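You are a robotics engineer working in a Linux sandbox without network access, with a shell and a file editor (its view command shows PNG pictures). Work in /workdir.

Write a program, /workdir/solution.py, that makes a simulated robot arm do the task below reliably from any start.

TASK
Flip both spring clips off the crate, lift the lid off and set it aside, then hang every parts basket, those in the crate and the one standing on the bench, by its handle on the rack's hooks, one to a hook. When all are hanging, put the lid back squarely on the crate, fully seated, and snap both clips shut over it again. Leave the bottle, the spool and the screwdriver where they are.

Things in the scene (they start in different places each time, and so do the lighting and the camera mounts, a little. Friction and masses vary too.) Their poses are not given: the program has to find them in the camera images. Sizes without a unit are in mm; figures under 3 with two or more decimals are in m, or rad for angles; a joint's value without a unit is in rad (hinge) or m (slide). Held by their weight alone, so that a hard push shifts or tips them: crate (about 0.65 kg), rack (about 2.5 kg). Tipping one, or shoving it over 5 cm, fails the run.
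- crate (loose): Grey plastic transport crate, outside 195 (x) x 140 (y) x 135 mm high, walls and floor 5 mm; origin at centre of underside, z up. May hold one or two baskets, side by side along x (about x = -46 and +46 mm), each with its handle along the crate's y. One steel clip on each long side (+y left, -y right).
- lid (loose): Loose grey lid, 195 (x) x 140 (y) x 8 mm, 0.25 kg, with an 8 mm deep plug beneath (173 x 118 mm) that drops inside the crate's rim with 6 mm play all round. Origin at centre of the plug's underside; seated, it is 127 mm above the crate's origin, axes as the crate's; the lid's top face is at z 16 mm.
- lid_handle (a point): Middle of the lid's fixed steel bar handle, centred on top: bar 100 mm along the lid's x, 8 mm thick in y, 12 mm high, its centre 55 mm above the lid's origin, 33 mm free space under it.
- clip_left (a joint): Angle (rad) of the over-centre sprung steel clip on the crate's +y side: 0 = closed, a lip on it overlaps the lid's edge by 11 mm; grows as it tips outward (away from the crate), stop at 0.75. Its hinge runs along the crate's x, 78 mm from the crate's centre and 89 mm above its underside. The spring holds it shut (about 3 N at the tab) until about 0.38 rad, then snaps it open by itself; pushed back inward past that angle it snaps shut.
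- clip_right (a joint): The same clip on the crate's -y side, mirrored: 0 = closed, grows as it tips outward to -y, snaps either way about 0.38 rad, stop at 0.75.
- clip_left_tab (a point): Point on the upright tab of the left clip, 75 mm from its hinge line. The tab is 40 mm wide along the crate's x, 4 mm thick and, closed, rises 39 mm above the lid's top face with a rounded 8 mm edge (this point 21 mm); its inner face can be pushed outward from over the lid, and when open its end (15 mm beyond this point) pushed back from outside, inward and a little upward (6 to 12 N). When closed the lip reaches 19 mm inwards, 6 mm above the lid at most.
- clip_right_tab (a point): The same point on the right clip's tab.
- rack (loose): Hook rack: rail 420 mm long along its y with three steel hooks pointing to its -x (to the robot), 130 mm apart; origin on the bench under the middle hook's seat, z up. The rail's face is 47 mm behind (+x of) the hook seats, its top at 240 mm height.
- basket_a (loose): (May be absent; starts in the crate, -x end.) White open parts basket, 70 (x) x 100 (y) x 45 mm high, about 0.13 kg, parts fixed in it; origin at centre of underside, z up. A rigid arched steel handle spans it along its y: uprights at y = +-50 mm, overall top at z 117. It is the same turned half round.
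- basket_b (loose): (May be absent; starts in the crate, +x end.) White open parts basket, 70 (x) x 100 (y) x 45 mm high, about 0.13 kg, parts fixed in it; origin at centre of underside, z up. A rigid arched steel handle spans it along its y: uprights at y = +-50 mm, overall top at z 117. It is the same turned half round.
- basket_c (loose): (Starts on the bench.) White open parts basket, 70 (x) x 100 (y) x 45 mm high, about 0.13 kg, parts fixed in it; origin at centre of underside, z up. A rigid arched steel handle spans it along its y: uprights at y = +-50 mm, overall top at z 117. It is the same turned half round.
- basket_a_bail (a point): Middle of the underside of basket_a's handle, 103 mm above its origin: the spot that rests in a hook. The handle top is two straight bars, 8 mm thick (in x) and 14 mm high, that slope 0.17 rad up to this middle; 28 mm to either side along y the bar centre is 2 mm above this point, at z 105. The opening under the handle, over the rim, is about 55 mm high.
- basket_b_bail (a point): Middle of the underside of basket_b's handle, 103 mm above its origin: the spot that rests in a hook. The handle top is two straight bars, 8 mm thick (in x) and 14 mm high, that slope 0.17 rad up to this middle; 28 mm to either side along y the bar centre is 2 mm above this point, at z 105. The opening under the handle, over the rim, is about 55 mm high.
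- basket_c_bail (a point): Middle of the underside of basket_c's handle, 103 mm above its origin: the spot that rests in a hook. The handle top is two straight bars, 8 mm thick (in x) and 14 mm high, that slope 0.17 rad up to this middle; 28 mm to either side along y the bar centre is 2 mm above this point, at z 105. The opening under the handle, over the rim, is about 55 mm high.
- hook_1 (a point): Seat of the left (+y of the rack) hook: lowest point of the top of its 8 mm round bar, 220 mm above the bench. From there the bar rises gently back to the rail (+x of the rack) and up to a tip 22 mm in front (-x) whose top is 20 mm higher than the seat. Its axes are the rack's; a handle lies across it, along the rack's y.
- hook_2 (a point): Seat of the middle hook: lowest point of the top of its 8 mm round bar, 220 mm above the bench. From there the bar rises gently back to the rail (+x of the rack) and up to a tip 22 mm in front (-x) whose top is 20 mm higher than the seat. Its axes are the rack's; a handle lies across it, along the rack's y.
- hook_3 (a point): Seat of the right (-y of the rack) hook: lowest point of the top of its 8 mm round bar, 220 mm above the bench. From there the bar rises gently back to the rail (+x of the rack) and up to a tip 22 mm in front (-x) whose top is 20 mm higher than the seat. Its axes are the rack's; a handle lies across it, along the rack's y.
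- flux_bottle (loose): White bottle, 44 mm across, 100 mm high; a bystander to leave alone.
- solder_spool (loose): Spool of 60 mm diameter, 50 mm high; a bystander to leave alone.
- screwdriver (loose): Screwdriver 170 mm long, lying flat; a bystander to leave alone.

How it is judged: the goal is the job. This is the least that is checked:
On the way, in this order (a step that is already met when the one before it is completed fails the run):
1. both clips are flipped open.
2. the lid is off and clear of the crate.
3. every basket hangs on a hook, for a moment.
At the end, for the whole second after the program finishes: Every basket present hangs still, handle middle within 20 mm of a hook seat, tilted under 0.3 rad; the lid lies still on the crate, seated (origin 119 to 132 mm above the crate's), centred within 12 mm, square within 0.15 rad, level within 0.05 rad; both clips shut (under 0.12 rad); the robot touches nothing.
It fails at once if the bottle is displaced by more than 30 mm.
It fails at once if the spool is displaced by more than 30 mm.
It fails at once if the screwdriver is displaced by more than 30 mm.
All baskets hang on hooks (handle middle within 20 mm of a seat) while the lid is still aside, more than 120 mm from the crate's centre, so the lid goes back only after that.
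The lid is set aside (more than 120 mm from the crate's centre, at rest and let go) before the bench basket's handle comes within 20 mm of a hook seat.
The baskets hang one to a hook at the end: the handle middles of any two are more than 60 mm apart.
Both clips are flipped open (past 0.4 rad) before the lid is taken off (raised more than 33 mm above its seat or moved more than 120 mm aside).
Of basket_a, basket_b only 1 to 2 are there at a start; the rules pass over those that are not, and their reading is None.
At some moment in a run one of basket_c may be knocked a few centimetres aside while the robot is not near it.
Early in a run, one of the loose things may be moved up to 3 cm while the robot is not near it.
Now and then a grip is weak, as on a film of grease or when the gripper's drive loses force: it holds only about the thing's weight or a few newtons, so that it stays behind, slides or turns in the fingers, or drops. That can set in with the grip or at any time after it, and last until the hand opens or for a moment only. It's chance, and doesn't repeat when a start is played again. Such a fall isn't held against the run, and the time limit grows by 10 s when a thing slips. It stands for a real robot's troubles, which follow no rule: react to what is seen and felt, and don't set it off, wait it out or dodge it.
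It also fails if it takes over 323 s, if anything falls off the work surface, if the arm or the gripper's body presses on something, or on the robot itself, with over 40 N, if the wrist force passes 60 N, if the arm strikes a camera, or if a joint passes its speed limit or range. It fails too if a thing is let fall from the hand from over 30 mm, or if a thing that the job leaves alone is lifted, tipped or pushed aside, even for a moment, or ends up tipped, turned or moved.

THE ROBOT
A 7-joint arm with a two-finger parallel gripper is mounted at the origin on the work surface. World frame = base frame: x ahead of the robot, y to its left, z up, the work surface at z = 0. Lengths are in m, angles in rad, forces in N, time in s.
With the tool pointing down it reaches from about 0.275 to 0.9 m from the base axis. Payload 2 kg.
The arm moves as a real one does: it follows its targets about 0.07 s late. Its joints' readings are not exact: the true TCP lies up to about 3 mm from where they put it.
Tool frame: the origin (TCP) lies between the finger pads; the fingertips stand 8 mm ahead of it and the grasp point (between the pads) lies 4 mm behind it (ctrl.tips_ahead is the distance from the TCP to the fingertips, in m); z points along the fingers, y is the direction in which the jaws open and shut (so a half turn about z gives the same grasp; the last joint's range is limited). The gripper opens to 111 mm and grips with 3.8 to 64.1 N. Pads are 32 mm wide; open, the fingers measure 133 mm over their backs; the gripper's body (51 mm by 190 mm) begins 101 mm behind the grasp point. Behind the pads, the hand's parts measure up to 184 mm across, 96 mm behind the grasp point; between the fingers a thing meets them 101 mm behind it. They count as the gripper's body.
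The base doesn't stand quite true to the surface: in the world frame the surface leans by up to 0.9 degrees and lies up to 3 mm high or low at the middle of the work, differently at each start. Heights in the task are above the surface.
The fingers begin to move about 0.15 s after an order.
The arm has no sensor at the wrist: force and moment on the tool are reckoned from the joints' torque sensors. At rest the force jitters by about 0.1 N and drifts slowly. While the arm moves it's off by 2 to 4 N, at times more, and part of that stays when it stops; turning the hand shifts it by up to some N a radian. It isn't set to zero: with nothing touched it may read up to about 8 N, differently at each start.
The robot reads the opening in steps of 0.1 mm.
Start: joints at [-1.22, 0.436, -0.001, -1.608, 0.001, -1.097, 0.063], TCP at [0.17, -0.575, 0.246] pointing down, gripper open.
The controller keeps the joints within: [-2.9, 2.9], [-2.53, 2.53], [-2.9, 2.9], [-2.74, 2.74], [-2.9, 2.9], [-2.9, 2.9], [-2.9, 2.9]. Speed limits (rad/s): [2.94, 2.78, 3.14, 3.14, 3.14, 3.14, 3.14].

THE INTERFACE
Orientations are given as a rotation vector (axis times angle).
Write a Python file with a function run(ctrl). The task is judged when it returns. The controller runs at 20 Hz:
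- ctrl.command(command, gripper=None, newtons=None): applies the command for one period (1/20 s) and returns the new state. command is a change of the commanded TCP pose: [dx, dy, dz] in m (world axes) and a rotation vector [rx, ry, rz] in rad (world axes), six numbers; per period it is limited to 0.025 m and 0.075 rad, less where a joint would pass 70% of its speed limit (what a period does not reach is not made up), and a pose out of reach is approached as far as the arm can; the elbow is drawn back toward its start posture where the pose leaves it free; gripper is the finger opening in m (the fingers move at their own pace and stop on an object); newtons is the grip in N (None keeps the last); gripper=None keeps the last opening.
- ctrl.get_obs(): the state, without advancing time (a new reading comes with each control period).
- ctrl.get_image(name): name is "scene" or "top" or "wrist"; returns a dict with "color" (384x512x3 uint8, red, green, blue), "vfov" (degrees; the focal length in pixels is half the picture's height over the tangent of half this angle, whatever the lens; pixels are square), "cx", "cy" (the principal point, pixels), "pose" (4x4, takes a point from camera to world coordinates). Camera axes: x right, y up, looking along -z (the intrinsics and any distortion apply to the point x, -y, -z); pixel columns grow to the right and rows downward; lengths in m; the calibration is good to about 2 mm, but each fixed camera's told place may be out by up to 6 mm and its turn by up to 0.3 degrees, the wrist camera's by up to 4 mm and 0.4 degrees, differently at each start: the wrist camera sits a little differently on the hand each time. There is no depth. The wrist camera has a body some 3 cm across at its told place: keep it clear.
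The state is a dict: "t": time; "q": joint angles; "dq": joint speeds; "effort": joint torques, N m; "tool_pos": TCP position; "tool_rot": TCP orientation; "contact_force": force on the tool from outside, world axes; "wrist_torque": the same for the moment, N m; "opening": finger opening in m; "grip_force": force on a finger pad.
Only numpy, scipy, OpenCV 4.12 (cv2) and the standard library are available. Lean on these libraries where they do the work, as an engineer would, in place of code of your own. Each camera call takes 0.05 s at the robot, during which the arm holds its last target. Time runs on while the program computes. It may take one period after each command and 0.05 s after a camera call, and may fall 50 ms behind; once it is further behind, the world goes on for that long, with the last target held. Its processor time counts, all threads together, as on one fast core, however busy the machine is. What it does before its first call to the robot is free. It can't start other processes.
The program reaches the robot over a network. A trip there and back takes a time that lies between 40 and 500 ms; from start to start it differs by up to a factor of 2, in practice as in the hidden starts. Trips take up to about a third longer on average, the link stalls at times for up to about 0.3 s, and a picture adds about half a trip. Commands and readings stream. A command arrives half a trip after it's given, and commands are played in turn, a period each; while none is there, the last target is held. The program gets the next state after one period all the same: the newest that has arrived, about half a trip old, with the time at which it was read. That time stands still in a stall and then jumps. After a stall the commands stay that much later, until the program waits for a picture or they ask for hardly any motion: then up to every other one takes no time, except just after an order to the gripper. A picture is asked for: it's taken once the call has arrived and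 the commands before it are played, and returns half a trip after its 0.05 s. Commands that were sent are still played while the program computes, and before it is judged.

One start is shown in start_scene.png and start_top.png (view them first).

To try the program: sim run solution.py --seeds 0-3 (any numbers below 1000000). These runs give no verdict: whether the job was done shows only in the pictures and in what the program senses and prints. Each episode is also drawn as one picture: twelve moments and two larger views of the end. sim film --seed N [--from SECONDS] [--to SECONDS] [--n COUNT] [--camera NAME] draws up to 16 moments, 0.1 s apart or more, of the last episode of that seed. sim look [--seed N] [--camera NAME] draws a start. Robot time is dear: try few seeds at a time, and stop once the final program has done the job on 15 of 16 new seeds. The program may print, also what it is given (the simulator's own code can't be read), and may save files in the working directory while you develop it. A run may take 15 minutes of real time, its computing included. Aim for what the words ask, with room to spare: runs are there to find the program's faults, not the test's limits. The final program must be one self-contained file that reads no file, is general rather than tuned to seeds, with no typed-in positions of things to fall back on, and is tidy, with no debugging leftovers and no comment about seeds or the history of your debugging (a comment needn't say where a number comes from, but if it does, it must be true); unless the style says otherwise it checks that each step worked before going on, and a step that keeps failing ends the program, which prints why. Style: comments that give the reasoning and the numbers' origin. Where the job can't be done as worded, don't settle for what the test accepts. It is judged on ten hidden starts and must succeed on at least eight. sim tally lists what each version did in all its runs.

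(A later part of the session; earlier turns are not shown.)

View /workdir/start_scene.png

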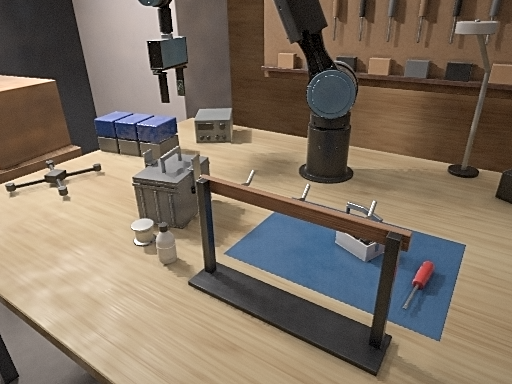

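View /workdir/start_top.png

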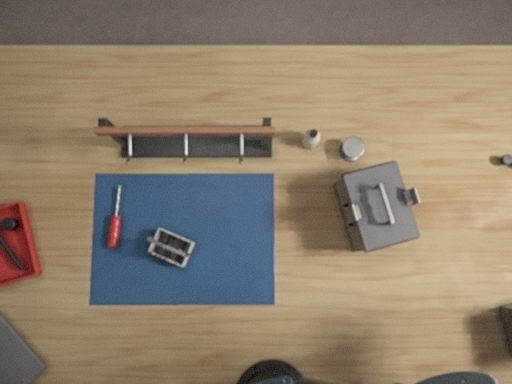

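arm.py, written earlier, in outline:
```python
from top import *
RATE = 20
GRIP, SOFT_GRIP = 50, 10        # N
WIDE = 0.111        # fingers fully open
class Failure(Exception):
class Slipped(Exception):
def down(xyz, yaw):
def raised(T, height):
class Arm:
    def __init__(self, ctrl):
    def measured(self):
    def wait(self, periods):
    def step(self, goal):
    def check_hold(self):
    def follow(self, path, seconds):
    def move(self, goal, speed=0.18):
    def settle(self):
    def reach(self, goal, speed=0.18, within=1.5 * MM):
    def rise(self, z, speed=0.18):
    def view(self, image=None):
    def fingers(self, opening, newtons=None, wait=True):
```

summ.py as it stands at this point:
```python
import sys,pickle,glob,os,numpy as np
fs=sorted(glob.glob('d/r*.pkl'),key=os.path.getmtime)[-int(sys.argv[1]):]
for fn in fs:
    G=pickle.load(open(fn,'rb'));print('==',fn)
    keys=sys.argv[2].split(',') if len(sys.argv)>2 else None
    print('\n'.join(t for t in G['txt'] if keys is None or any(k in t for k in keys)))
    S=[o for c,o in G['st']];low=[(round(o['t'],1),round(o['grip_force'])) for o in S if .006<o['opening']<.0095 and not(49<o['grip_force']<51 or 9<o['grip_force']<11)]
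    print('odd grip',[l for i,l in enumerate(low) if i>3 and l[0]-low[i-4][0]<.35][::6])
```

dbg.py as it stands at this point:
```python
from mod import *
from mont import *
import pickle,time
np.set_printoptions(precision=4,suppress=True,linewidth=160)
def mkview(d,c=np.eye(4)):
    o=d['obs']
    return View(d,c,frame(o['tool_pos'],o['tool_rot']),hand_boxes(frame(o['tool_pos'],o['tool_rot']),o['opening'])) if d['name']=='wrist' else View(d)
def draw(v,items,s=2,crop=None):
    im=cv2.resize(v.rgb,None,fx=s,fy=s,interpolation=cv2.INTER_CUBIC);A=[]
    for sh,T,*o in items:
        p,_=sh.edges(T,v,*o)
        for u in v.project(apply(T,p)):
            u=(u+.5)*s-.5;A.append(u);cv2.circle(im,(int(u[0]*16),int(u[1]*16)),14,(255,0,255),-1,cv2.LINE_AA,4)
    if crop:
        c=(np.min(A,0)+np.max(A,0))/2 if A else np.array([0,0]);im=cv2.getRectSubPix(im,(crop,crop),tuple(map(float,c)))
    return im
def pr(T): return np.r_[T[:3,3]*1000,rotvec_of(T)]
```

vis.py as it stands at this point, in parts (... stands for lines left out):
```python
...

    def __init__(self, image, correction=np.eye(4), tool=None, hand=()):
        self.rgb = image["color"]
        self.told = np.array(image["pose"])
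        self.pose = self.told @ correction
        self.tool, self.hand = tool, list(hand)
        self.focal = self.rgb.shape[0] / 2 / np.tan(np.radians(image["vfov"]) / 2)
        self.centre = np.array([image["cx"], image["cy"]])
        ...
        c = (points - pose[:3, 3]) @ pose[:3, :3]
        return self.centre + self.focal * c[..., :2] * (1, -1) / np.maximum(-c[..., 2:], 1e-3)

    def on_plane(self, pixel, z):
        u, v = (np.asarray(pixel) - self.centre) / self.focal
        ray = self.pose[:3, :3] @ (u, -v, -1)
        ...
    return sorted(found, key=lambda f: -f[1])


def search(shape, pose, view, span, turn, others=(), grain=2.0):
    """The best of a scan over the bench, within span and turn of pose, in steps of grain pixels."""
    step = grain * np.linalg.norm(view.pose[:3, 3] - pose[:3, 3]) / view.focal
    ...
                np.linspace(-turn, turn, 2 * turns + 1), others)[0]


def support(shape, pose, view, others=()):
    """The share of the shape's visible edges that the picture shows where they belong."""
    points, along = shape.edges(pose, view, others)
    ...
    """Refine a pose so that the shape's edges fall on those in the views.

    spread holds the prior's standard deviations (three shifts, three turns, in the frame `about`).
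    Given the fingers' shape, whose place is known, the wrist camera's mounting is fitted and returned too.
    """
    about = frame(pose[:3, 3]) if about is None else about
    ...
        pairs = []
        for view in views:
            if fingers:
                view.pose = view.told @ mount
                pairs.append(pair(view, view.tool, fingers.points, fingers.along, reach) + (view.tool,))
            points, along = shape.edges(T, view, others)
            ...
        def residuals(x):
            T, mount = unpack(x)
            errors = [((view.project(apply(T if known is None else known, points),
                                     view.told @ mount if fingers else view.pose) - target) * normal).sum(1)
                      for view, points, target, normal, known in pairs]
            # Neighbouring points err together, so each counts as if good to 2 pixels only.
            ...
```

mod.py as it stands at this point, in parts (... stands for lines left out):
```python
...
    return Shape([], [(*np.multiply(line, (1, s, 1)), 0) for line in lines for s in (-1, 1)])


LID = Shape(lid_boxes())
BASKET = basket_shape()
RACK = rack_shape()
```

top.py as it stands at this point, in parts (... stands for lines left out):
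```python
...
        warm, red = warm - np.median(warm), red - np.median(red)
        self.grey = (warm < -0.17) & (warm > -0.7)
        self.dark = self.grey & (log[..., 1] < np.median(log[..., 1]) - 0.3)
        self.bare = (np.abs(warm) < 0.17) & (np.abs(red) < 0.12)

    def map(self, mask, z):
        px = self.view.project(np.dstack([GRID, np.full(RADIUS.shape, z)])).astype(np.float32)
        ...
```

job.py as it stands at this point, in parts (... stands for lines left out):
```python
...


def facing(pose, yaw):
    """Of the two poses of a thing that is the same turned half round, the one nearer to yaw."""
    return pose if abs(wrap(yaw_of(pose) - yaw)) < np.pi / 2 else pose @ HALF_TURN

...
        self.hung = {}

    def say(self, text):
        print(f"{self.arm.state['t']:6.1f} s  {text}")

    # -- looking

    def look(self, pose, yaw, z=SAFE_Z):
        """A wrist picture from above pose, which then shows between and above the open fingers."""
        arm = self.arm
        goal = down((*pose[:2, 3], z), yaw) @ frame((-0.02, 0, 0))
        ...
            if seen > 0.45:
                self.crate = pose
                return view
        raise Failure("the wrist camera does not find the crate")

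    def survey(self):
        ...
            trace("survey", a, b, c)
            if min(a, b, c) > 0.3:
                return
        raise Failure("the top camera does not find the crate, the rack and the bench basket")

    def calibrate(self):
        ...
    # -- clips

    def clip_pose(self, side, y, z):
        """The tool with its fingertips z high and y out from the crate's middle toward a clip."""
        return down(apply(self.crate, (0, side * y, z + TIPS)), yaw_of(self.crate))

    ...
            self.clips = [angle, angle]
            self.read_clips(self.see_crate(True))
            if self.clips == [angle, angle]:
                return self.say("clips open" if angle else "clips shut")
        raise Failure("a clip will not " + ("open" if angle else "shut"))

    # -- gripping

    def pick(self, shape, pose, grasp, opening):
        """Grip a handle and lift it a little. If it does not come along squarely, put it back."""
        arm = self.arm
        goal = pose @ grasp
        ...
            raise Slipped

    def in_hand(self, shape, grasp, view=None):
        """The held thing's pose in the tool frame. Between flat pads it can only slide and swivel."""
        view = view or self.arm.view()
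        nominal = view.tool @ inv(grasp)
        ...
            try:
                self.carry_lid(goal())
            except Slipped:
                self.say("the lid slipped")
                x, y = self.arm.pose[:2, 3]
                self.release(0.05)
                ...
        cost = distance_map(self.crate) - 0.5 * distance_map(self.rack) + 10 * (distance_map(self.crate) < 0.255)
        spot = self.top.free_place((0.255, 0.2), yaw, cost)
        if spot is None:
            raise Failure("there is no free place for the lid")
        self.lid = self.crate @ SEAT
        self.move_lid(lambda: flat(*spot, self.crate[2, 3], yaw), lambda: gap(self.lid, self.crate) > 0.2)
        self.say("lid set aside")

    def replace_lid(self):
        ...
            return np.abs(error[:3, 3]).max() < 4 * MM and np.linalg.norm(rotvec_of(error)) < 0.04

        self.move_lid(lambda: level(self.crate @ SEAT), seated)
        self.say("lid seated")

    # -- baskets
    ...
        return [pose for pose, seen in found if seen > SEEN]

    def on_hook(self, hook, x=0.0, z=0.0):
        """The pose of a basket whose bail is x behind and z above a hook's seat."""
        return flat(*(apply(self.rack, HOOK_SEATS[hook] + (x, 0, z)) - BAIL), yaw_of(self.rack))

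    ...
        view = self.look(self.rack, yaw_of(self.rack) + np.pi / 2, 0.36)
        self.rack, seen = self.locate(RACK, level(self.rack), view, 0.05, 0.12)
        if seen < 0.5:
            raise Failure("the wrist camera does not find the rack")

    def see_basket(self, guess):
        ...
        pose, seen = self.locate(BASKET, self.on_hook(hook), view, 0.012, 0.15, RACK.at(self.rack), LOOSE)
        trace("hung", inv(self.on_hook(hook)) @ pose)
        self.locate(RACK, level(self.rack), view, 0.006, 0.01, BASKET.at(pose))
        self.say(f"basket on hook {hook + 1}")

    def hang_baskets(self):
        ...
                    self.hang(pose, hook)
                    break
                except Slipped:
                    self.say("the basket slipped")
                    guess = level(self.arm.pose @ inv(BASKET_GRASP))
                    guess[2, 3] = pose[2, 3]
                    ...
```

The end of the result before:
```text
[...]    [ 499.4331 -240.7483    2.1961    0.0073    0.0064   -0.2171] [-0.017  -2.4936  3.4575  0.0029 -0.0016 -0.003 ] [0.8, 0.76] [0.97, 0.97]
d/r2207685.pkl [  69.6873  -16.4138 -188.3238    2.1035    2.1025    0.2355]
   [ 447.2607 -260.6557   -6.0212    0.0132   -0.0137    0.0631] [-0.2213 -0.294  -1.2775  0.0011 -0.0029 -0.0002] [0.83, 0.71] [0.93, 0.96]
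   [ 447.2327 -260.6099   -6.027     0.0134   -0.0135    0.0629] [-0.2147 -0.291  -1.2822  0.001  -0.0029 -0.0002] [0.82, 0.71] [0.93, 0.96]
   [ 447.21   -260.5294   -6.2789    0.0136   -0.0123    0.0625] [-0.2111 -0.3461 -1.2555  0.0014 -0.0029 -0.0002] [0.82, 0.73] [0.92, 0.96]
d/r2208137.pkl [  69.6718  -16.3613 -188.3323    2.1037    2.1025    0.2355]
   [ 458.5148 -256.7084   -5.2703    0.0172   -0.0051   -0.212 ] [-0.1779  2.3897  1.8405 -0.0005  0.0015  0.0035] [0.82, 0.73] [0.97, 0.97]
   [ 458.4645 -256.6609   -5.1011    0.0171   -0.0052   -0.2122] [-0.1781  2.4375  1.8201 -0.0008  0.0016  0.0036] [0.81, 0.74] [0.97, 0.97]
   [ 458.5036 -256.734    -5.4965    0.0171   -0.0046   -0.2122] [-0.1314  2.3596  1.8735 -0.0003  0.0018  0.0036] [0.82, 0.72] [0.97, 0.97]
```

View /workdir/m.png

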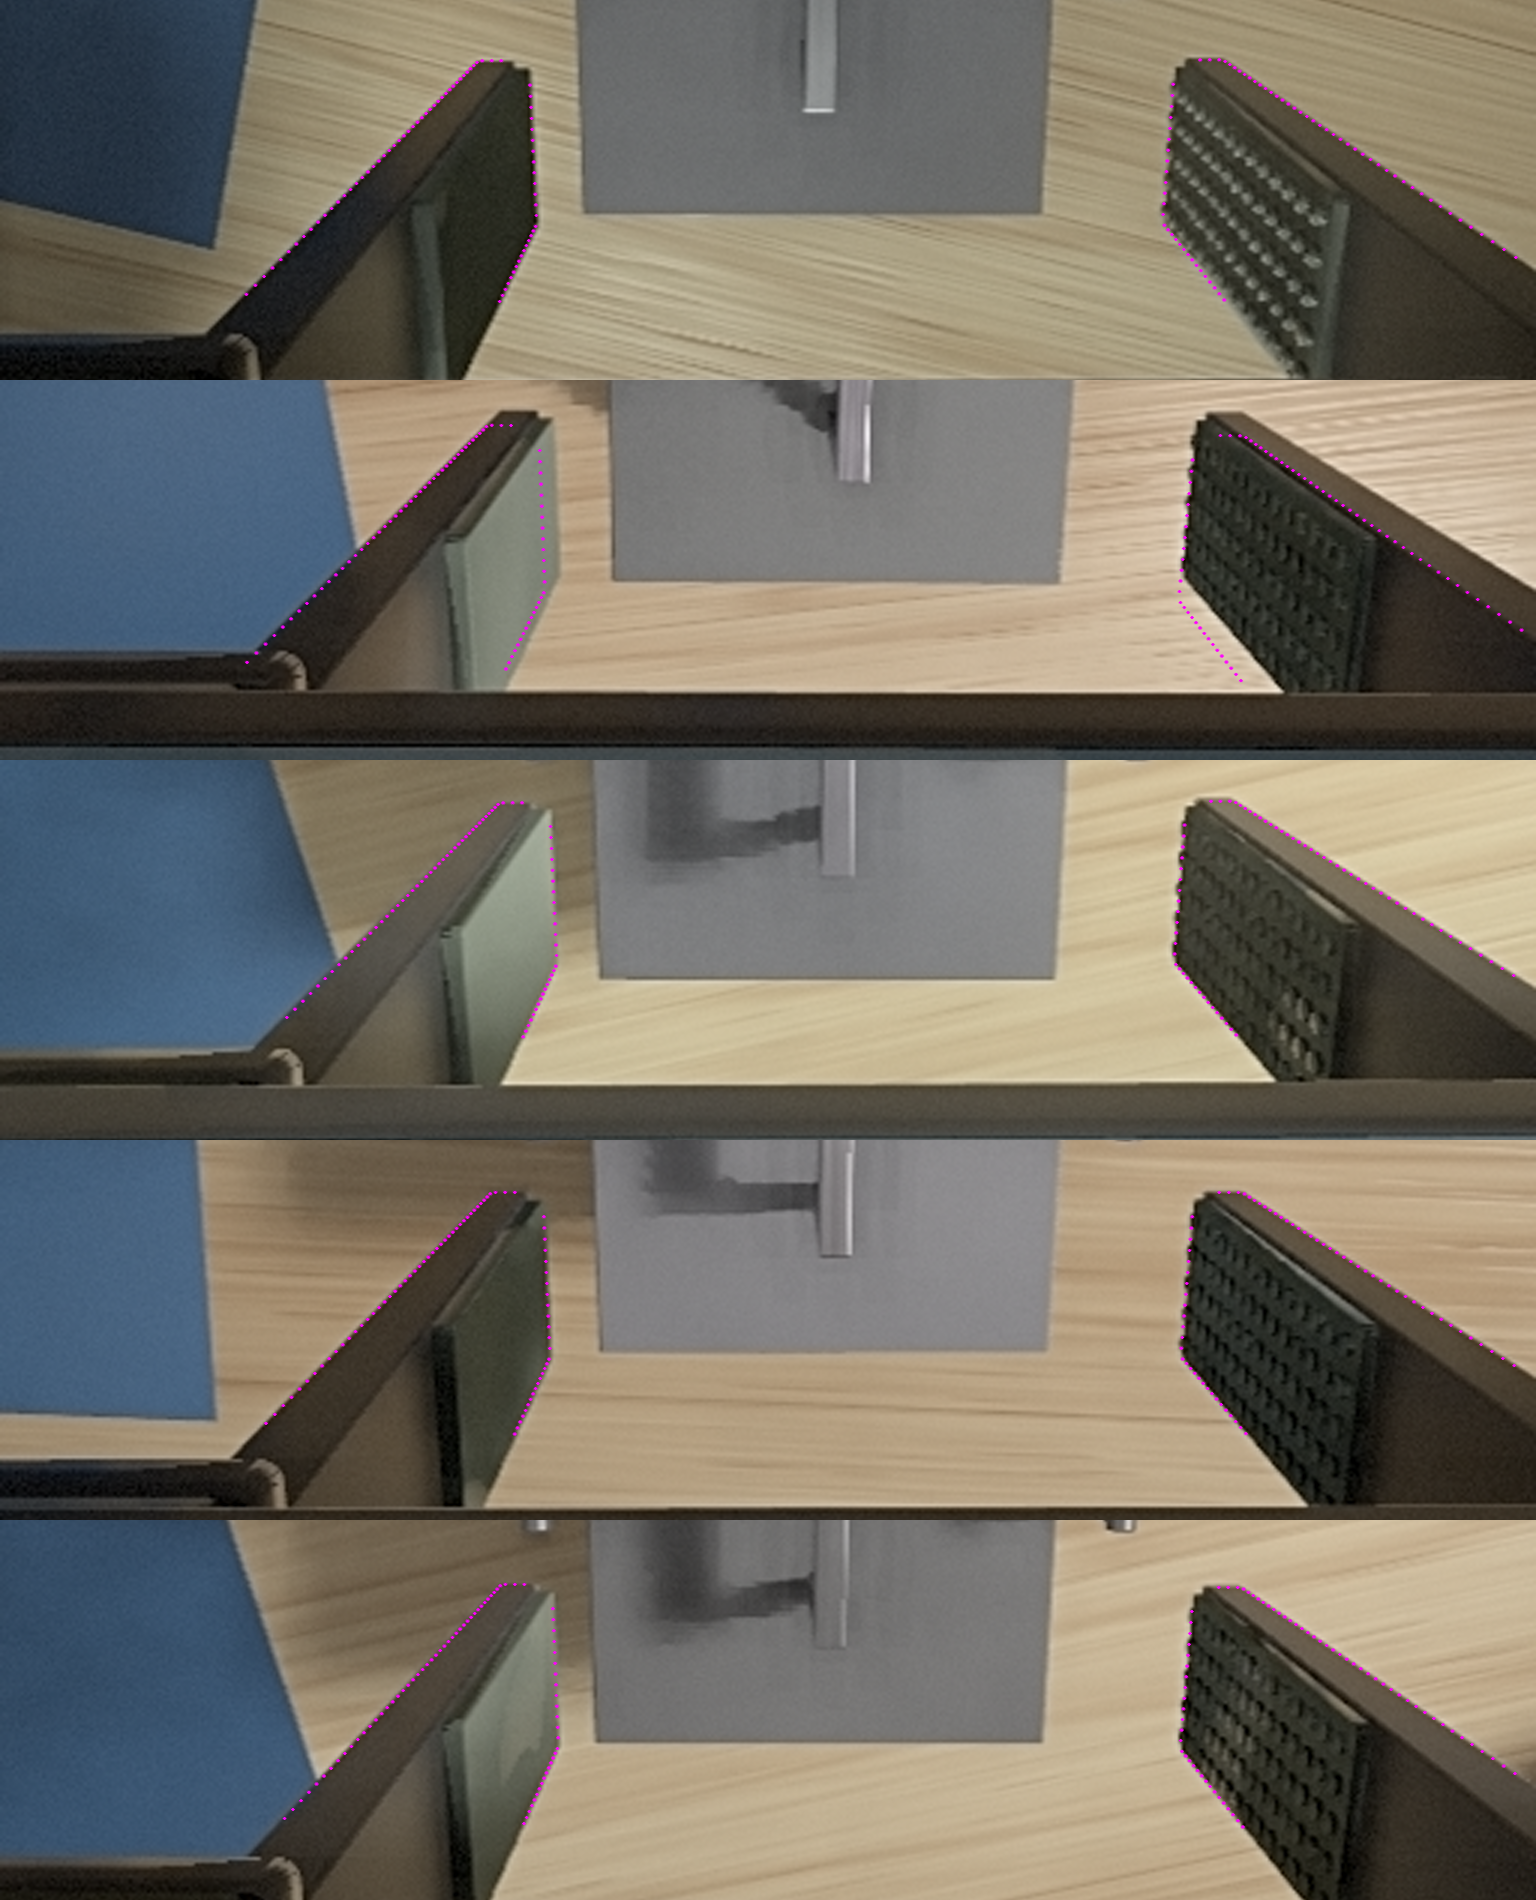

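```bash
cd /workdir; python3 - <<'E'
s=open('vis.py').read()
s=s.replace("view.pose = view.told @ mount","view.pose = view.start @ mount").replace("view.told @ mount if","view.start @ mount if")
s=s.replace("""        self.told = np.array(image["pose"])
        self.pose = self.told @ correction
""","""        self.image = image
        self.pose = self.start = image["pose"] @ correction
""")
s=s.replace("the wrist camera's mounting is fitted and returned too.","a correction to the camera's pose is returned too.")
a=s.index("    def on_plane");b=s.index("    def sees");s=s[:a]+s[b:]
open('vis.py','w').write(s)
s=open('mod.py').read()
s=s.replace("LID = Shape(","FINGERS = open_fingers()\nLID = Shape(")
open('mod.py','w').write(s)
s=open('top.py').read()
s=s.replace("""np.abs(red) < 0.12)
""","""np.abs(red) < 0.12)
""")
open('top.py','w').write(s)
E
cat > job.py <<'E'
from arm import *

# ------------------------------------------------------------------- the job

TRIES = 5
SAFE_Z = 0.29       # TCP height at which the fingertips clear the rack, the tallest thing, by 40 mm
FINGER = 10 * MM    # thickness of a finger near its tip
TIPS = 8 * MM       # fingertips ahead of the TCP

# Priors for fit(): the bench leans by up to 0.016 rad; a thing that hangs or fell may lie anyhow.
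STANDING = [0.01, 0.01, 0.004, 0.008, 0.008, 0.05]
LOOSE = [0.01, 0.01, 0.01, 0.1, 0.1, 0.1]

# Grasps: the tool in the thing's frame. Both put the bar about 30 mm up from the fingertips, so
# that it can slide a good way before it falls. A basket is held 30 mm beside its bail: the 32 mm
# pads then miss the 8 mm hook by 10 mm, and the bail is on the camera's side.
LID_GRASP = down((0, 0, 36 * MM), 0)
BASKET_GRASP = down((0, -30 * MM, 82 * MM), np.pi / 2)
LID_OPENING, BASKET_OPENING = 0.05, 0.036       # the latter fits between handle and crate wall or rail

# Corners of the gripper's body and of the wrist camera, in the tool frame.
HAND_CORNERS = np.array([*itertools.product((-26, 26), (-95, 95), (-105, -180)),
                         *itertools.product((90,), (-36, 4), (-168, -208))]) * MM


def facing(pose, yaw):
    """Of the two poses of a thing that is the same turned half round, the one nearer to yaw."""
    return pose if abs(wrap(yaw_of(pose) - yaw)) < np.pi / 2 else pose @ flat(0, 0, 0, np.pi)


def bearing(pose):
    return np.arctan2(pose[1, 3], pose[0, 3])


def level(pose):
    return flat(*pose[:3, 3], yaw_of(pose))


def gap(a, b):
    return np.linalg.norm(a[:2, 3] - b[:2, 3])


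def turned(pose, pivot, rotvec):
    return frame(pivot, rotvec) @ frame(-np.asarray(pivot)) @ pose


class Job:
    def __init__(self, ctrl):
        self.ctrl, self.arm = ctrl, Arm(ctrl)
        self.clips = [0.0, 0.0]         # left, right
        self.top = self.crate = self.rack = self.lid = self.bench_basket = None

    def say(self, text):
        print(f"{self.arm.state['t']:6.1f} s  {text}")

    # -- looking

    def look(self, pose, yaw, z=SAFE_Z):
        """A wrist picture from above pose, which then shows between and above the open fingers."""
        arm = self.arm
        goal = down((*pose[:2, 3], z), yaw) @ frame((-0.02, 0, 0))
        travels = gap(goal, arm.pose) > 0.04
        arm.rise(SAFE_Z if travels else min(z, SAFE_Z))
        arm.fingers(WIDE, wait=False)
        if travels and z < SAFE_Z:
            arm.move(raised(goal, SAFE_Z - z))
        arm.move(goal)
        arm.fingers(WIDE)
        return arm.view()

    def locate(self, shape, guess, view, span, turn, others=(), spread=STANDING):
        """The pose that fits best near a guess, and the share of its edges that are really there."""
        pose, score = search(shape, guess, view, span, turn, others)
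        pose = fit(shape, pose, [view], spread, others)
        seen = support(shape, pose, view, others)
        trace("locate", shape, pose, view, others, shape.whiteness(pose, view, others)[0], seen)
        return pose, seen

    def crate_boxes(self):
        return crate_shape(self.clips, False).at(self.crate)

    def survey(self):
        """Rough places of everything, from the top camera while the arm is still out of its way."""
        for _ in range(TRIES):
            self.top = top = Survey(View(self.ctrl.get_image("top")))
            self.crate, a = top.find(crate_shape(self.clips, True), top.grey, 0.143, (0.195, 0.14))
            self.rack, b = top.find(RACK, top.dark, 0.005, (0.07, 0.42), ahead=0.075)
            self.bench_basket, c = top.find(BASKET, top.grey, 0.045, (0.07, 0.1),
                                            allowed=distance_map(self.crate) > 0.15, tries=5)
            trace("survey", a, b, c)
            if min(a, b, c) > 0.3:
                return
        raise Failure("the top camera does not find the crate, the rack and the bench basket")

    def see_crate(self, with_lid, across=False, span=0.015):
        for attempt in range(TRIES):
            view = self.look(self.crate, yaw_of(self.crate) + across * np.pi / 2, SAFE_Z + 0.02 * attempt)
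            pose, seen = self.locate(crate_shape(self.clips, with_lid), level(self.crate), view,
                                     0.05 if attempt else span, 0.3 if attempt else 3 * span)
            if seen > (0.5 if attempt else 0.6):
                self.crate = pose
                return view
        raise Failure("the wrist camera does not find the crate")

    def calibrate(self):
        """Find how the camera really sits on the hand: roughly from where the fingers show, then
        finely from the fingers and the crate in two pictures a quarter turn apart."""
        shape, line = crate_shape(self.clips, True), np.arange(-7, 7.1, 0.5) * MM
        for _ in range(TRIES):
            views, places = [], []
            for across in (True, False):
                views.append(self.see_crate(True, across, span=0.045))
                places.append(self.crate[:3, 3])
            tries = []
            for view, depth in itertools.product(views, (-3 * MM, 0, 3 * MM)):
                bare = View(view.image, frame((0, 0, depth)))
                tool, score = scan(FINGERS, view.tool, bare, bare.pose, itertools.product(line, line), [0])[0]
                tries.append((score, inv(view.image["pose"]) @ view.tool @ inv(tool) @ bare.pose))
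            rough = max(tries, key=lambda t: t[0])[1]
            views = [View(v.image, rough, v.tool, v.hand) for v in views]
            self.crate, fine = fit(shape, flat(*np.mean(places, 0), yaw_of(self.crate)), views, STANDING,
                                   reaches=(5, 4, 3, 3, 2, 1.5), fingers=FINGERS)
            self.arm.mount = rough @ fine
            agree = min(support(FINGERS, v.tool, View(v.image, self.arm.mount)) for v in views)
            trace("mount", rough, self.arm.mount, self.crate, agree, [support(shape, self.crate, v) for v in views])
            if agree > 0.7 and support(shape, self.crate, views[1]) > 0.55:
                return
        raise Failure("the wrist camera cannot be calibrated")

    # -- clips

    def clip_pose(self, side, y, z):
        """The tool with its fingertips z high and y out from the crate's middle toward a clip."""
        return down(apply(self.crate, (0, side * y, z + TIPS)), yaw_of(self.crate))

    def open_clip(self, side):
        """Push the tab outward with the shut fingers, from between it and the lid's handle."""
        arm = self.arm
        z = 0.163       # the lip swings up to 152 mm, the tab's end is at 173 mm when it snaps
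        arm.move(self.clip_pose(side, 0.045, 0.21))
        arm.fingers(0)
        arm.reach(self.clip_pose(side, 0.045, z))
        arm.move(self.clip_pose(side, 0.076 + (z - 0.089) * np.tan(0.52) - FINGER, z), speed=0.035)
        arm.rise(self.crate[2, 3] + 0.22)

    def close_clip(self, side):
        """Push the tab's rounded end along its own arc, so that it does not rub and jam on the finger."""
        arm = self.arm

        def behind(angle, clear=0.0):
            return self.clip_pose(side, 0.078 + 0.089 * np.sin(angle) + 0.004 + FINGER + clear,
                                  0.089 + 0.089 * np.cos(angle) - 0.012)

        arm.move(raised(behind(CLIP_OPEN, 0.012), 0.07))
        arm.fingers(0)
        arm.reach(behind(CLIP_OPEN, 0.012))
        arm.move(behind(CLIP_OPEN), speed=0.03)
        arm.follow(lambda s: behind(CLIP_OPEN + s * (0.2 - CLIP_OPEN)), 2.0)
        arm.rise(self.crate[2, 3] + 0.22)

    def clip_angle(self, side, view):
        """A clip rests at one of its two ends; see which of them the picture shows."""
        body = Shape(tray(97.5, 70, 135, 5)).at(self.crate)
        scores = {angle: search(Shape(*clip_parts(side, angle), step=2 * MM), self.crate, view, 4 * MM, 0, body, 1)[1]
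                  for angle in (0.0, CLIP_OPEN)}
        trace("clip", side, list(scores.values()))
        return max(scores, key=scores.get)

    def set_clips(self, angle):
        for _ in range(TRIES):
            for side, now in zip((1, -1), self.clips):
                if now != angle:
                    self.arm.fingers(0, GRIP, wait=False)
                    (self.open_clip if angle else self.close_clip)(side)
            self.clips = [angle, angle]
            view = self.see_crate(True)
            self.clips = [self.clip_angle(side, view) for side in (1, -1)]
            if self.clips == [angle, angle]:
                return self.say("clips open" if angle else "clips shut")
        raise Failure("a clip will not " + ("open" if angle else "shut"))

    # -- gripping

    def grip(self, goal, opening, newtons=GRIP):
        arm = self.arm
        arm.fingers(opening, wait=False)
        arm.reach(goal @ frame((0, 0, -0.06)))
        arm.fingers(opening)
        arm.move(goal, speed=0.07)
        arm.wait(3)
        arm.fingers(0, newtons)
        arm.holding = True

    def pick(self, shape, pose, grasp, opening):
        """Grip a handle and lift it a little. If it does not come along squarely, put it back."""
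        self.grip(pose @ grasp, opening)
        self.arm.move(raised(pose @ grasp, 0.015), speed=0.03)
        if not self.firm(self.in_hand(shape, grasp), grasp, 0.009, 0.12):
            self.arm.lower_to_touch(0.015)
            raise Slipped

    def in_hand(self, shape, grasp):
        """The held thing's pose in the tool frame. Between flat pads it can only slide and swivel."""
        view = self.arm.view()
        nominal = view.tool @ inv(grasp)
        pads = view.tool @ frame((0, 0, -0.021), (np.pi / 2, 0, 0))     # where the bar lies in the pads
        slides = itertools.product(np.arange(-15, 15.1, 1.25) * MM, np.arange(-3, 34, 3) * MM)
        starts = [T for T, _ in scan(shape, nominal, view, pads, slides, np.linspace(-0.6, 0.6, 41))[:4]]
        poses = [fit(shape, T, [view], [0.004, 0.004, 0.001, 0.01, 0.01, 0.05], about=pads, reaches=(3, 2, 1.5))
                 for T in [nominal] + starts]

        def merit(T):       # between poses that fit alike, the one with the least slide
            slide = np.linalg.norm((inv(pads) @ T @ inv(nominal) @ pads)[:3, 3])
            return likeness(shape, T, view) - 5 * slide

        best = max(poses, key=merit)
        trace("locate", shape, best, view, (), merit(best), support(shape, best, view))
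        trace("held", inv(view.tool) @ best @ grasp, self.arm.state)
        return inv(view.tool) @ best

    def firm(self, held, grasp, slide, swivel):
        """Whether the pads press as ordered and the thing has stayed where it was gripped."""
        slip = held @ grasp
        return (np.linalg.norm(slip[:3, 3]) < slide and tilt_of(slip) < swivel
                and self.arm.state["grip_force"] > 0.5 * GRIP)

    def release(self, opening):
        self.arm.holding = False
        self.arm.fingers(opening)
        self.arm.move(self.arm.pose @ frame((0, 0, -0.06)), speed=0.1)

    def find_fallen(self, shape, rests, view, others, enough):
        """Search widely about each of the ways a thing may have come to rest, likeliest first."""
        best = (None, 0.0)
        for rest, turn in rests:
            rough = sweep(shape, rest, view, 0.11, turn, others, grain=3)[:4]
            for guess, _ in rough:
                pose, _ = self.locate(shape, guess, view, 0.005, 0.04, others, LOOSE)
                best = max(best, (pose, likeness(shape, pose, view, others)), key=lambda f: f[1])
            if best[1] > enough:
                break
        trace("fallen", best[0], best[1])
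        return best

    # -- lid

    def see_lid(self):
        """Bring self.lid up to date, also when the lid has fallen somewhere near it."""
        walls = self.crate_boxes()
        view = self.look(self.lid, yaw_of(self.lid), self.lid[2, 3] + 0.17)
        pose, seen = self.locate(LID, level(self.lid), view, 0.04, 0.1, walls, LOOSE)
        if seen < 0.7:
            view = self.look(self.lid, yaw_of(self.lid), 0.34)
            # Flat on the bench or the crate, or leaning between the two.
            lies = [(0, 0), (0.13, 0)] + [(z, s * tilt) for z, tilt in ((0.145, 0.25), (0.12, 0.5), (0.1, 0.8))
                                          for s in (-1, 1)]
            rests = [(flat(*self.lid[:2, 3], self.crate[2, 3] + z, yaw_of(self.lid)) @ frame(rotvec=(tilt, 0, 0)), 0.4)
                     for z, tilt in lies]
            pose, seen = self.find_fallen(LID, rests, view, walls, 0.75)
        if seen < 0.6:
            raise Failure("the lid is not to be found lying handle up")
        self.lid = facing(pose, yaw_of(self.crate))

    def carry_lid(self, goal):
        arm = self.arm
        self.pick(LID, self.lid if tilt_of(self.lid) > 0.05 else level(self.lid), LID_GRASP, LID_OPENING)
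        z = self.crate[2, 3] + 0.185 + LID_GRASP[2, 3]      # the open clips stand 158 mm high
        arm.rise(z, speed=0.1)
        above = goal @ LID_GRASP
        above[2, 3] = z
        arm.move(above, speed=0.14)
        arm.move(raised(goal, 0.045) @ LID_GRASP, speed=0.12)
        # Stop with the plug clear of the rim and feel for the rest of the way.
        arm.reach(raised(goal, 0.014) @ inv(self.in_hand(LID, LID_GRASP)), speed=0.06, within=MM)
        arm.lower_to_touch(0.024)

    def move_lid(self, goal, arrived):
        for _ in range(TRIES):
            try:
                self.carry_lid(goal)
                self.lid = goal
            except Slipped:
                self.say("the lid slipped")
                over_crate = gap(self.arm.pose, self.crate) < 0.08
                self.lid = flat(*self.arm.pose[:2, 3], self.crate[2, 3] + over_crate * SEAT[2, 3], yaw_of(self.lid))
            self.release(LID_OPENING)
            self.see_lid()
            if arrived():
                return
        raise Failure("the lid cannot be put in its place")

    def remove_lid(self):
        # Bare bench 30 mm all round the lid: near the crate but clear of its open clips, and
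        # away from the rack, so that no basket is carried over it.
        yaw, reach = yaw_of(self.crate), distance_map(self.crate)
        spot = self.top.free_place((0.255, 0.2), yaw, reach - 0.5 * distance_map(self.rack) + 10 * (reach < 0.255))
        if spot is None:
            raise Failure("there is no free place for the lid")
        self.lid, goal = self.crate @ SEAT, flat(*spot, self.crate[2, 3], yaw)
        self.move_lid(goal, lambda: gap(self.lid, goal) < 0.025 and tilt_of(self.lid) < 0.1)
        self.say("lid set aside")

    def replace_lid(self):
        self.see_crate(False)
        self.see_lid()

        def seated():       # a plug that rides on the rim is over 6 mm off and lifts the lid's middle by 4 mm
            error = inv(self.crate @ SEAT) @ self.lid
            trace("seated", error)
            return np.abs(error[:3, 3]).max() < 4 * MM and np.linalg.norm(rotvec_of(error)) < 0.045

        self.move_lid(level(self.crate @ SEAT), seated)
        self.say("lid seated")

    # -- baskets

    def crate_baskets(self):
        view = self.see_crate(False, across=True)
        walls = self.crate_boxes()
        poses = [self.locate(BASKET, level(self.crate @ frame((x, 0, 5 * MM))), view, 0.018, 0.2, walls)[0]
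                 for x in (-0.046, 0.046)]
        return [pose for pose in poses if likeness(BASKET, pose, view, walls) > IS_BASKET]

    def on_hook(self, hook, x=0.0, z=0.0):
        """The pose of a basket whose bail is x behind and z above a hook's seat."""
        return flat(*(apply(self.rack, HOOK_SEATS[hook] + (x, 0, z)) - BAIL), yaw_of(self.rack))

    def see_rack(self):
        """With the whole rail across the picture, its length gives the hooks' height."""
        for attempt in range(TRIES):
            view = self.look(self.rack @ frame((-0.03, 0, 0)), yaw_of(self.rack), 0.42 + 0.015 * attempt)
            pose, seen = self.locate(RACK, level(self.rack), view, 0.05, 0.12)
            if seen > 0.5:
                self.rack = pose
                return view
        raise Failure("the wrist camera does not find the rack")

    def hangs(self, hook, view):
        rack = RACK.at(self.rack)
        pose, _ = self.locate(BASKET, self.on_hook(hook), view, 0.02, 0.25, rack, LOOSE)
        off = np.linalg.norm(apply(pose, BAIL) - apply(self.rack, HOOK_SEATS[hook]))
        trace("hung", inv(self.on_hook(hook)) @ pose, off, likeness(BASKET, pose, view, rack))
        return likeness(BASKET, pose, view, rack) > IS_BASKET and off < 0.018 and tilt_of(pose) < 0.25

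    def see_basket(self, guess):
        """A basket near a guess, which a knock or a fall may have put out of date."""
        # The last joint turns by the arm's bearing less the tool's yaw: keep that within -2.6 to 0.6.
        yaw = bearing(guess) + 1.0 - np.pi / 2
        guess, others = facing(level(guess), yaw), self.crate_boxes() + RACK.at(self.rack)
        in_crate = gap(guess, self.crate) < 0.08
        guess[2, 3] = self.crate[2, 3] + 5 * MM if in_crate else (self.crate[2, 3] + self.rack[2, 3]) / 2
        view = self.look(guess, yaw_of(guess) + np.pi / 2)
        pose, _ = self.locate(BASKET, guess, view, *((0.025, 0.2) if in_crate else (0.06, 0.5)), others)
        if likeness(BASKET, pose, view, others) < IS_BASKET:
            rests = [(guess, np.pi / 2), (guess @ frame((-0.04, 0, 0.035), (0, np.pi / 2, 0)), np.pi),
                     (guess @ frame((0, 0.04, 0.051), (np.pi / 2, 0, 0)), np.pi)]
            pose, like = self.find_fallen(BASKET, rests, view, others, IS_BASKET + 0.2)
            if like < IS_BASKET - 0.2:
                raise Failure("a basket is not to be found")
        return facing(pose, yaw)

    def overlap(self, tool):
        """How far the hand reaches into the rack's space, which begins at the hanging baskets' fronts."""
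        return apply(inv(self.rack) @ tool, HAND_CORNERS)[:, 0].max() + 0.04

    def pull_from_rack(self, pose):
        """Fetch a basket from so near the hooks that the upright hand would strike them. The hand
        leans away and grips lightly, which lets the basket stay upright."""
        arm = self.arm
        upright = pose @ down((0, 0, 0.095), np.pi / 2)
        for lean in np.arange(0.2, 0.8, 0.05):
            goal = turned(upright, apply(pose, BAIL), -lean * self.rack[:3, 1])
            if self.overlap(goal) < 0:
                break
        else:
            raise Failure("a basket lies too far under the rack")
        away = frame(-(self.overlap(upright) + 0.04) * self.rack[:3, 0]) @ upright
        arm.move(turned(raised(away, 0.15), away[:3, 3] + (0, 0, 0.15), -lean * self.rack[:3, 1]))
        self.grip(goal, BASKET_OPENING + 0.01, 5)
        arm.move(raised(goal, 0.015), speed=0.03)
        arm.move(raised(away, 0.015), speed=0.06)
        arm.lower_to_touch(0.025)

    def hang(self, pose, hook):
        arm = self.arm
        self.pick(BASKET, pose if tilt_of(pose) > 0.1 else level(pose), BASKET_GRASP, BASKET_OPENING)
        # The hook enters the opening under the handle with 15 mm to spare above and below when the
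        # bail is 35 mm over the seat. The grip is checked once more well in front of the rack,
        # where the basket can be put down and gripped afresh.
        lead = 0.035
        stop = self.on_hook(max(hook, 1), -0.16, lead) @ BASKET_GRASP
        over_clips = 0.04 * (gap(pose, self.crate) < 0.25)
        arm.rise(stop[2, 3] + over_clips, speed=0.12)
        arm.move(raised(stop, over_clips), speed=0.15)
        arm.move(stop)
        held = self.in_hand(BASKET, BASKET_GRASP)
        if not self.firm(held, BASKET_GRASP, 0.015, 0.2):
            height = apply(arm.pose @ held, BASKET.points)[:, 2].min() - self.rack[2, 3]
            arm.move(raised(arm.pose, 0.015 - height), speed=0.12)
            arm.lower_to_touch(0.03)
            raise Slipped

        def bail_at(x, z):      # the upright tool that puts the bail there, however the basket sits in it
            basket = self.on_hook(hook, x, z)
            return frame(apply(basket, BAIL) - apply(basket @ BASKET_GRASP @ held, BAIL)) @ basket @ BASKET_GRASP

        if hook == 0:
            arm.move(bail_at(-0.06, lead), speed=0.15)
        arm.move(bail_at(0, lead), speed=0.1)
        arm.move(bail_at(0, 0.012), speed=0.05)
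        arm.wait(4)
        arm.lower_to_touch(0.012)

    def hang_basket(self, guess, hook):
        for _ in range(TRIES + 2):
            pose = self.see_basket(guess)
            try:
                if tilt_of(pose) > 0.8:
                    raise Failure("a basket has fallen over")
                elif self.overlap(pose @ BASKET_GRASP) > 0:
                    self.say("a basket stands too near the rack")
                    self.pull_from_rack(pose)
                else:
                    self.hang(pose, hook)
            except Slipped:
                self.say("the basket slipped")
            guess = self.arm.pose @ inv(BASKET_GRASP)
            self.release(BASKET_OPENING)
            if gap(guess, self.on_hook(hook)) < 0.06:
                if self.hangs(hook, self.look(self.on_hook(hook), yaw_of(self.rack) + np.pi / 2, 0.32)):
                    return self.say(f"basket on hook {hook + 1}")
        raise Failure(f"a basket cannot be hung on hook {hook + 1}")

    def hang_baskets(self):
        baskets = self.crate_baskets()
        if not baskets:
            raise Failure("no basket is to be seen in the crate")
        # The bench basket goes first, so that nothing is carried over it. The hooks are filled
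        # toward the crate, so no basket passes one that already hangs.
        baskets.insert(0, self.bench_basket)
        hooks = range(3 - len(baskets), 3)
        self.see_rack()
        for basket, hook in zip(baskets, hooks):
            self.hang_basket(basket, hook)
        view = self.see_rack()
        if not all([self.hangs(hook, view) for hook in hooks]):
            raise Failure("a basket no longer hangs on its hook")

    def run(self):
        self.survey()
        self.calibrate()
        self.set_clips(CLIP_OPEN)
        self.remove_lid()
        self.hang_baskets()
        self.replace_lid()
        self.set_clips(0.0)


def run(ctrl):
    try:
        Job(ctrl).run()
    except Failure as failure:
        print("Stopped:", failure)
E
python3 - <<'E'
s=open('vis.py').read()
a=s.index("def search(");b=s.index("def support(")
s=s[:a]+'''def sweep(shape, pose, view, span, turn, others=(), grain=2.0):
    """A scan over the bench, within span and turn of pose, in steps of grain pixels."""
    points = apply(pose, shape.points)
    middle = (points.min(0) + points.max(0)) / 2
    step = grain * np.linalg.norm(view.pose[:3, 3] - pose[:3, 3]) / view.focal
    line = step * np.arange(-np.ceil(span / step), np.ceil(span / step) + 1)
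    turns = int(np.ceil(turn * np.abs(points - middle)[:, :2].max() / step))
    return scan(shape, pose, view, frame(middle), itertools.product(line, line),
                np.linspace(-turn, turn, 2 * turns + 1), others)


def search(*args, **options):
    return sweep(*args, **options)[0]


'''+s[b:]
s=s.replace("def fit(",'''def likeness(shape, pose, view, others=()):
    return support(shape, pose, view, others) + shape.whiteness(pose, view, others)[0]


def fit(''')
open('vis.py','w').write(s)
s=open('job.py').read()
s=s.replace("# Priors for","IS_BASKET = 1.0\n\n# Priors for")
open('job.py','w').write(s)
E
python3 summ.py 4 white,basket | grep -A1 white | grep -B1 basket | grep -v '^--' | paste - - | awk '{print $3,$4,$5,$6,$(NF-2)}' | tr '\n' ';'
cat > t8.py <<'E'
from dbg import *
from job import *
import job,glob
job.trace=lambda k,*a: k=='mount' and print(*[pr(x) if isinstance(x,np.ndarray) else np.array(x) for x in a])
for fn in sorted(glob.glob('d/r*.pkl')):
    G=pickle.load(open(fn,'rb'));I=G['img'];E=G['ev']
    j=Job.__new__(Job);j.clips=[0,0];j.arm=type('A',(),{})()
    def sc(w,across,span):
        j.crate=E[1-across]['T'];return mkview(I[2-across])
    j.see_crate=sc;t=time.time();j.calibrate();print(time.time()-t)
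E
python3 t8.py
```

```text
[0.069] 45.1 e7 i11 0.37;[0.481] 45.1 e8 i11 0.75;[0.65] 51.9 e10 i13 0.77;[0.653] 68.3 e13 i17 0.86;[0.] 68.3 SAY basket on;[0.526] 72.1 e15 i18 0.84;[0.579] 88.6 e18 i22 0.82;[0.] 88.6 SAY basket on;[0.088] 42.9 e7 i11 0.23;[0.519] 42.9 e8 i11 0.78;[0.662] 49.9 e10 i13 0.90;[0.635] 65.3 e13 i17 0.85;[0.] 65.3 SAY basket on;[0.557] 69.5 e15 i18 0.86;[0.554] 85.9 e18 i22 0.83;[0.] 85.9 SAY basket on;[0.026] 44.4 e7 i11 0.16;[0.641] 44.4 e8 i11 0.80;[0.703] 51.7 e10 i13 0.90;[0.607] 68.1 e13 i17 0.89;[0.] 68.1 SAY basket on;[0.581] 72.4 e15 i18 0.89;[0.517] 81.2 e17 i21 0.80;[0.522] 98.1 e20 i25 0.85;[0.] 98.1 SAY basket on;[0.721] 54.2 e9 i14 0.87;[0.64] 54.2 e10 i14 0.80;[0.7] 61.2 e12 i16 0.82;[0.645] 75.9 e15 i20 0.84;[0.] 75.9 SAY basket on;[0.581] 80.7 e17 i21 0.83;[0.57] 89.3 e19 i24 0.83;[0.648] 105.8 e22 i28 0.84;[0.] 105.8 SAY basket on;[0.549] 110.0 e24 i29 0.86;[0.57] 125.9 e27 i33 0.84;[0.] 125.9 SAY basket on;[ 3.   1.5  0.   0.   0.  -0. ] [ 2.583   1.1116  0.2777  0.0016 -0.0027 -0.0022] [ 473.5902 -210.9521    0.3449    0.0041    0.0068    0.2676] 0.9383561643835616 [0.7748 0.8179]
0.5667169094085693
[-0.5 -3.5  0.   0.   0.  -0. ] [-0.9204 -3.7822  1.3496  0.0017 -0.0019  0.0027] [ 490.9383 -222.8815   -5.9172    0.0017    0.0026   -0.1083] 0.9444444444444444 [0.7197 0.7529]
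0.5442807674407959
[ 0. -2.  3.  0. -0.  0.] [-0.0984 -2.5542  3.6125  0.0029 -0.0018 -0.0025] [ 499.7024 -241.1114    2.4849    0.0046    0.0039   -0.2164] 0.993103448275862 [0.8039 0.7479]
0.5224463939666748
[ 0.5 -0.5  0.   0.  -0.   0. ] [-0.2967 -0.4379 -1.2307  0.0019 -0.0034 -0.0003] [ 447.0104 -261.0184   -6.1773    0.0089   -0.0095    0.0608] 0.965034965034965 [0.8052 0.7289]
0.5283455848693848
[ 0.   2.5  3.   0.  -0.   0. ] [-0.1511  2.4143  1.9487 -0.0007  0.0017  0.0035] [ 458.3635 -257.2077   -5.2       0.0142   -0.0047   -0.2115] 1.0 [0.8146 0.7339]
0.553339958190918
```

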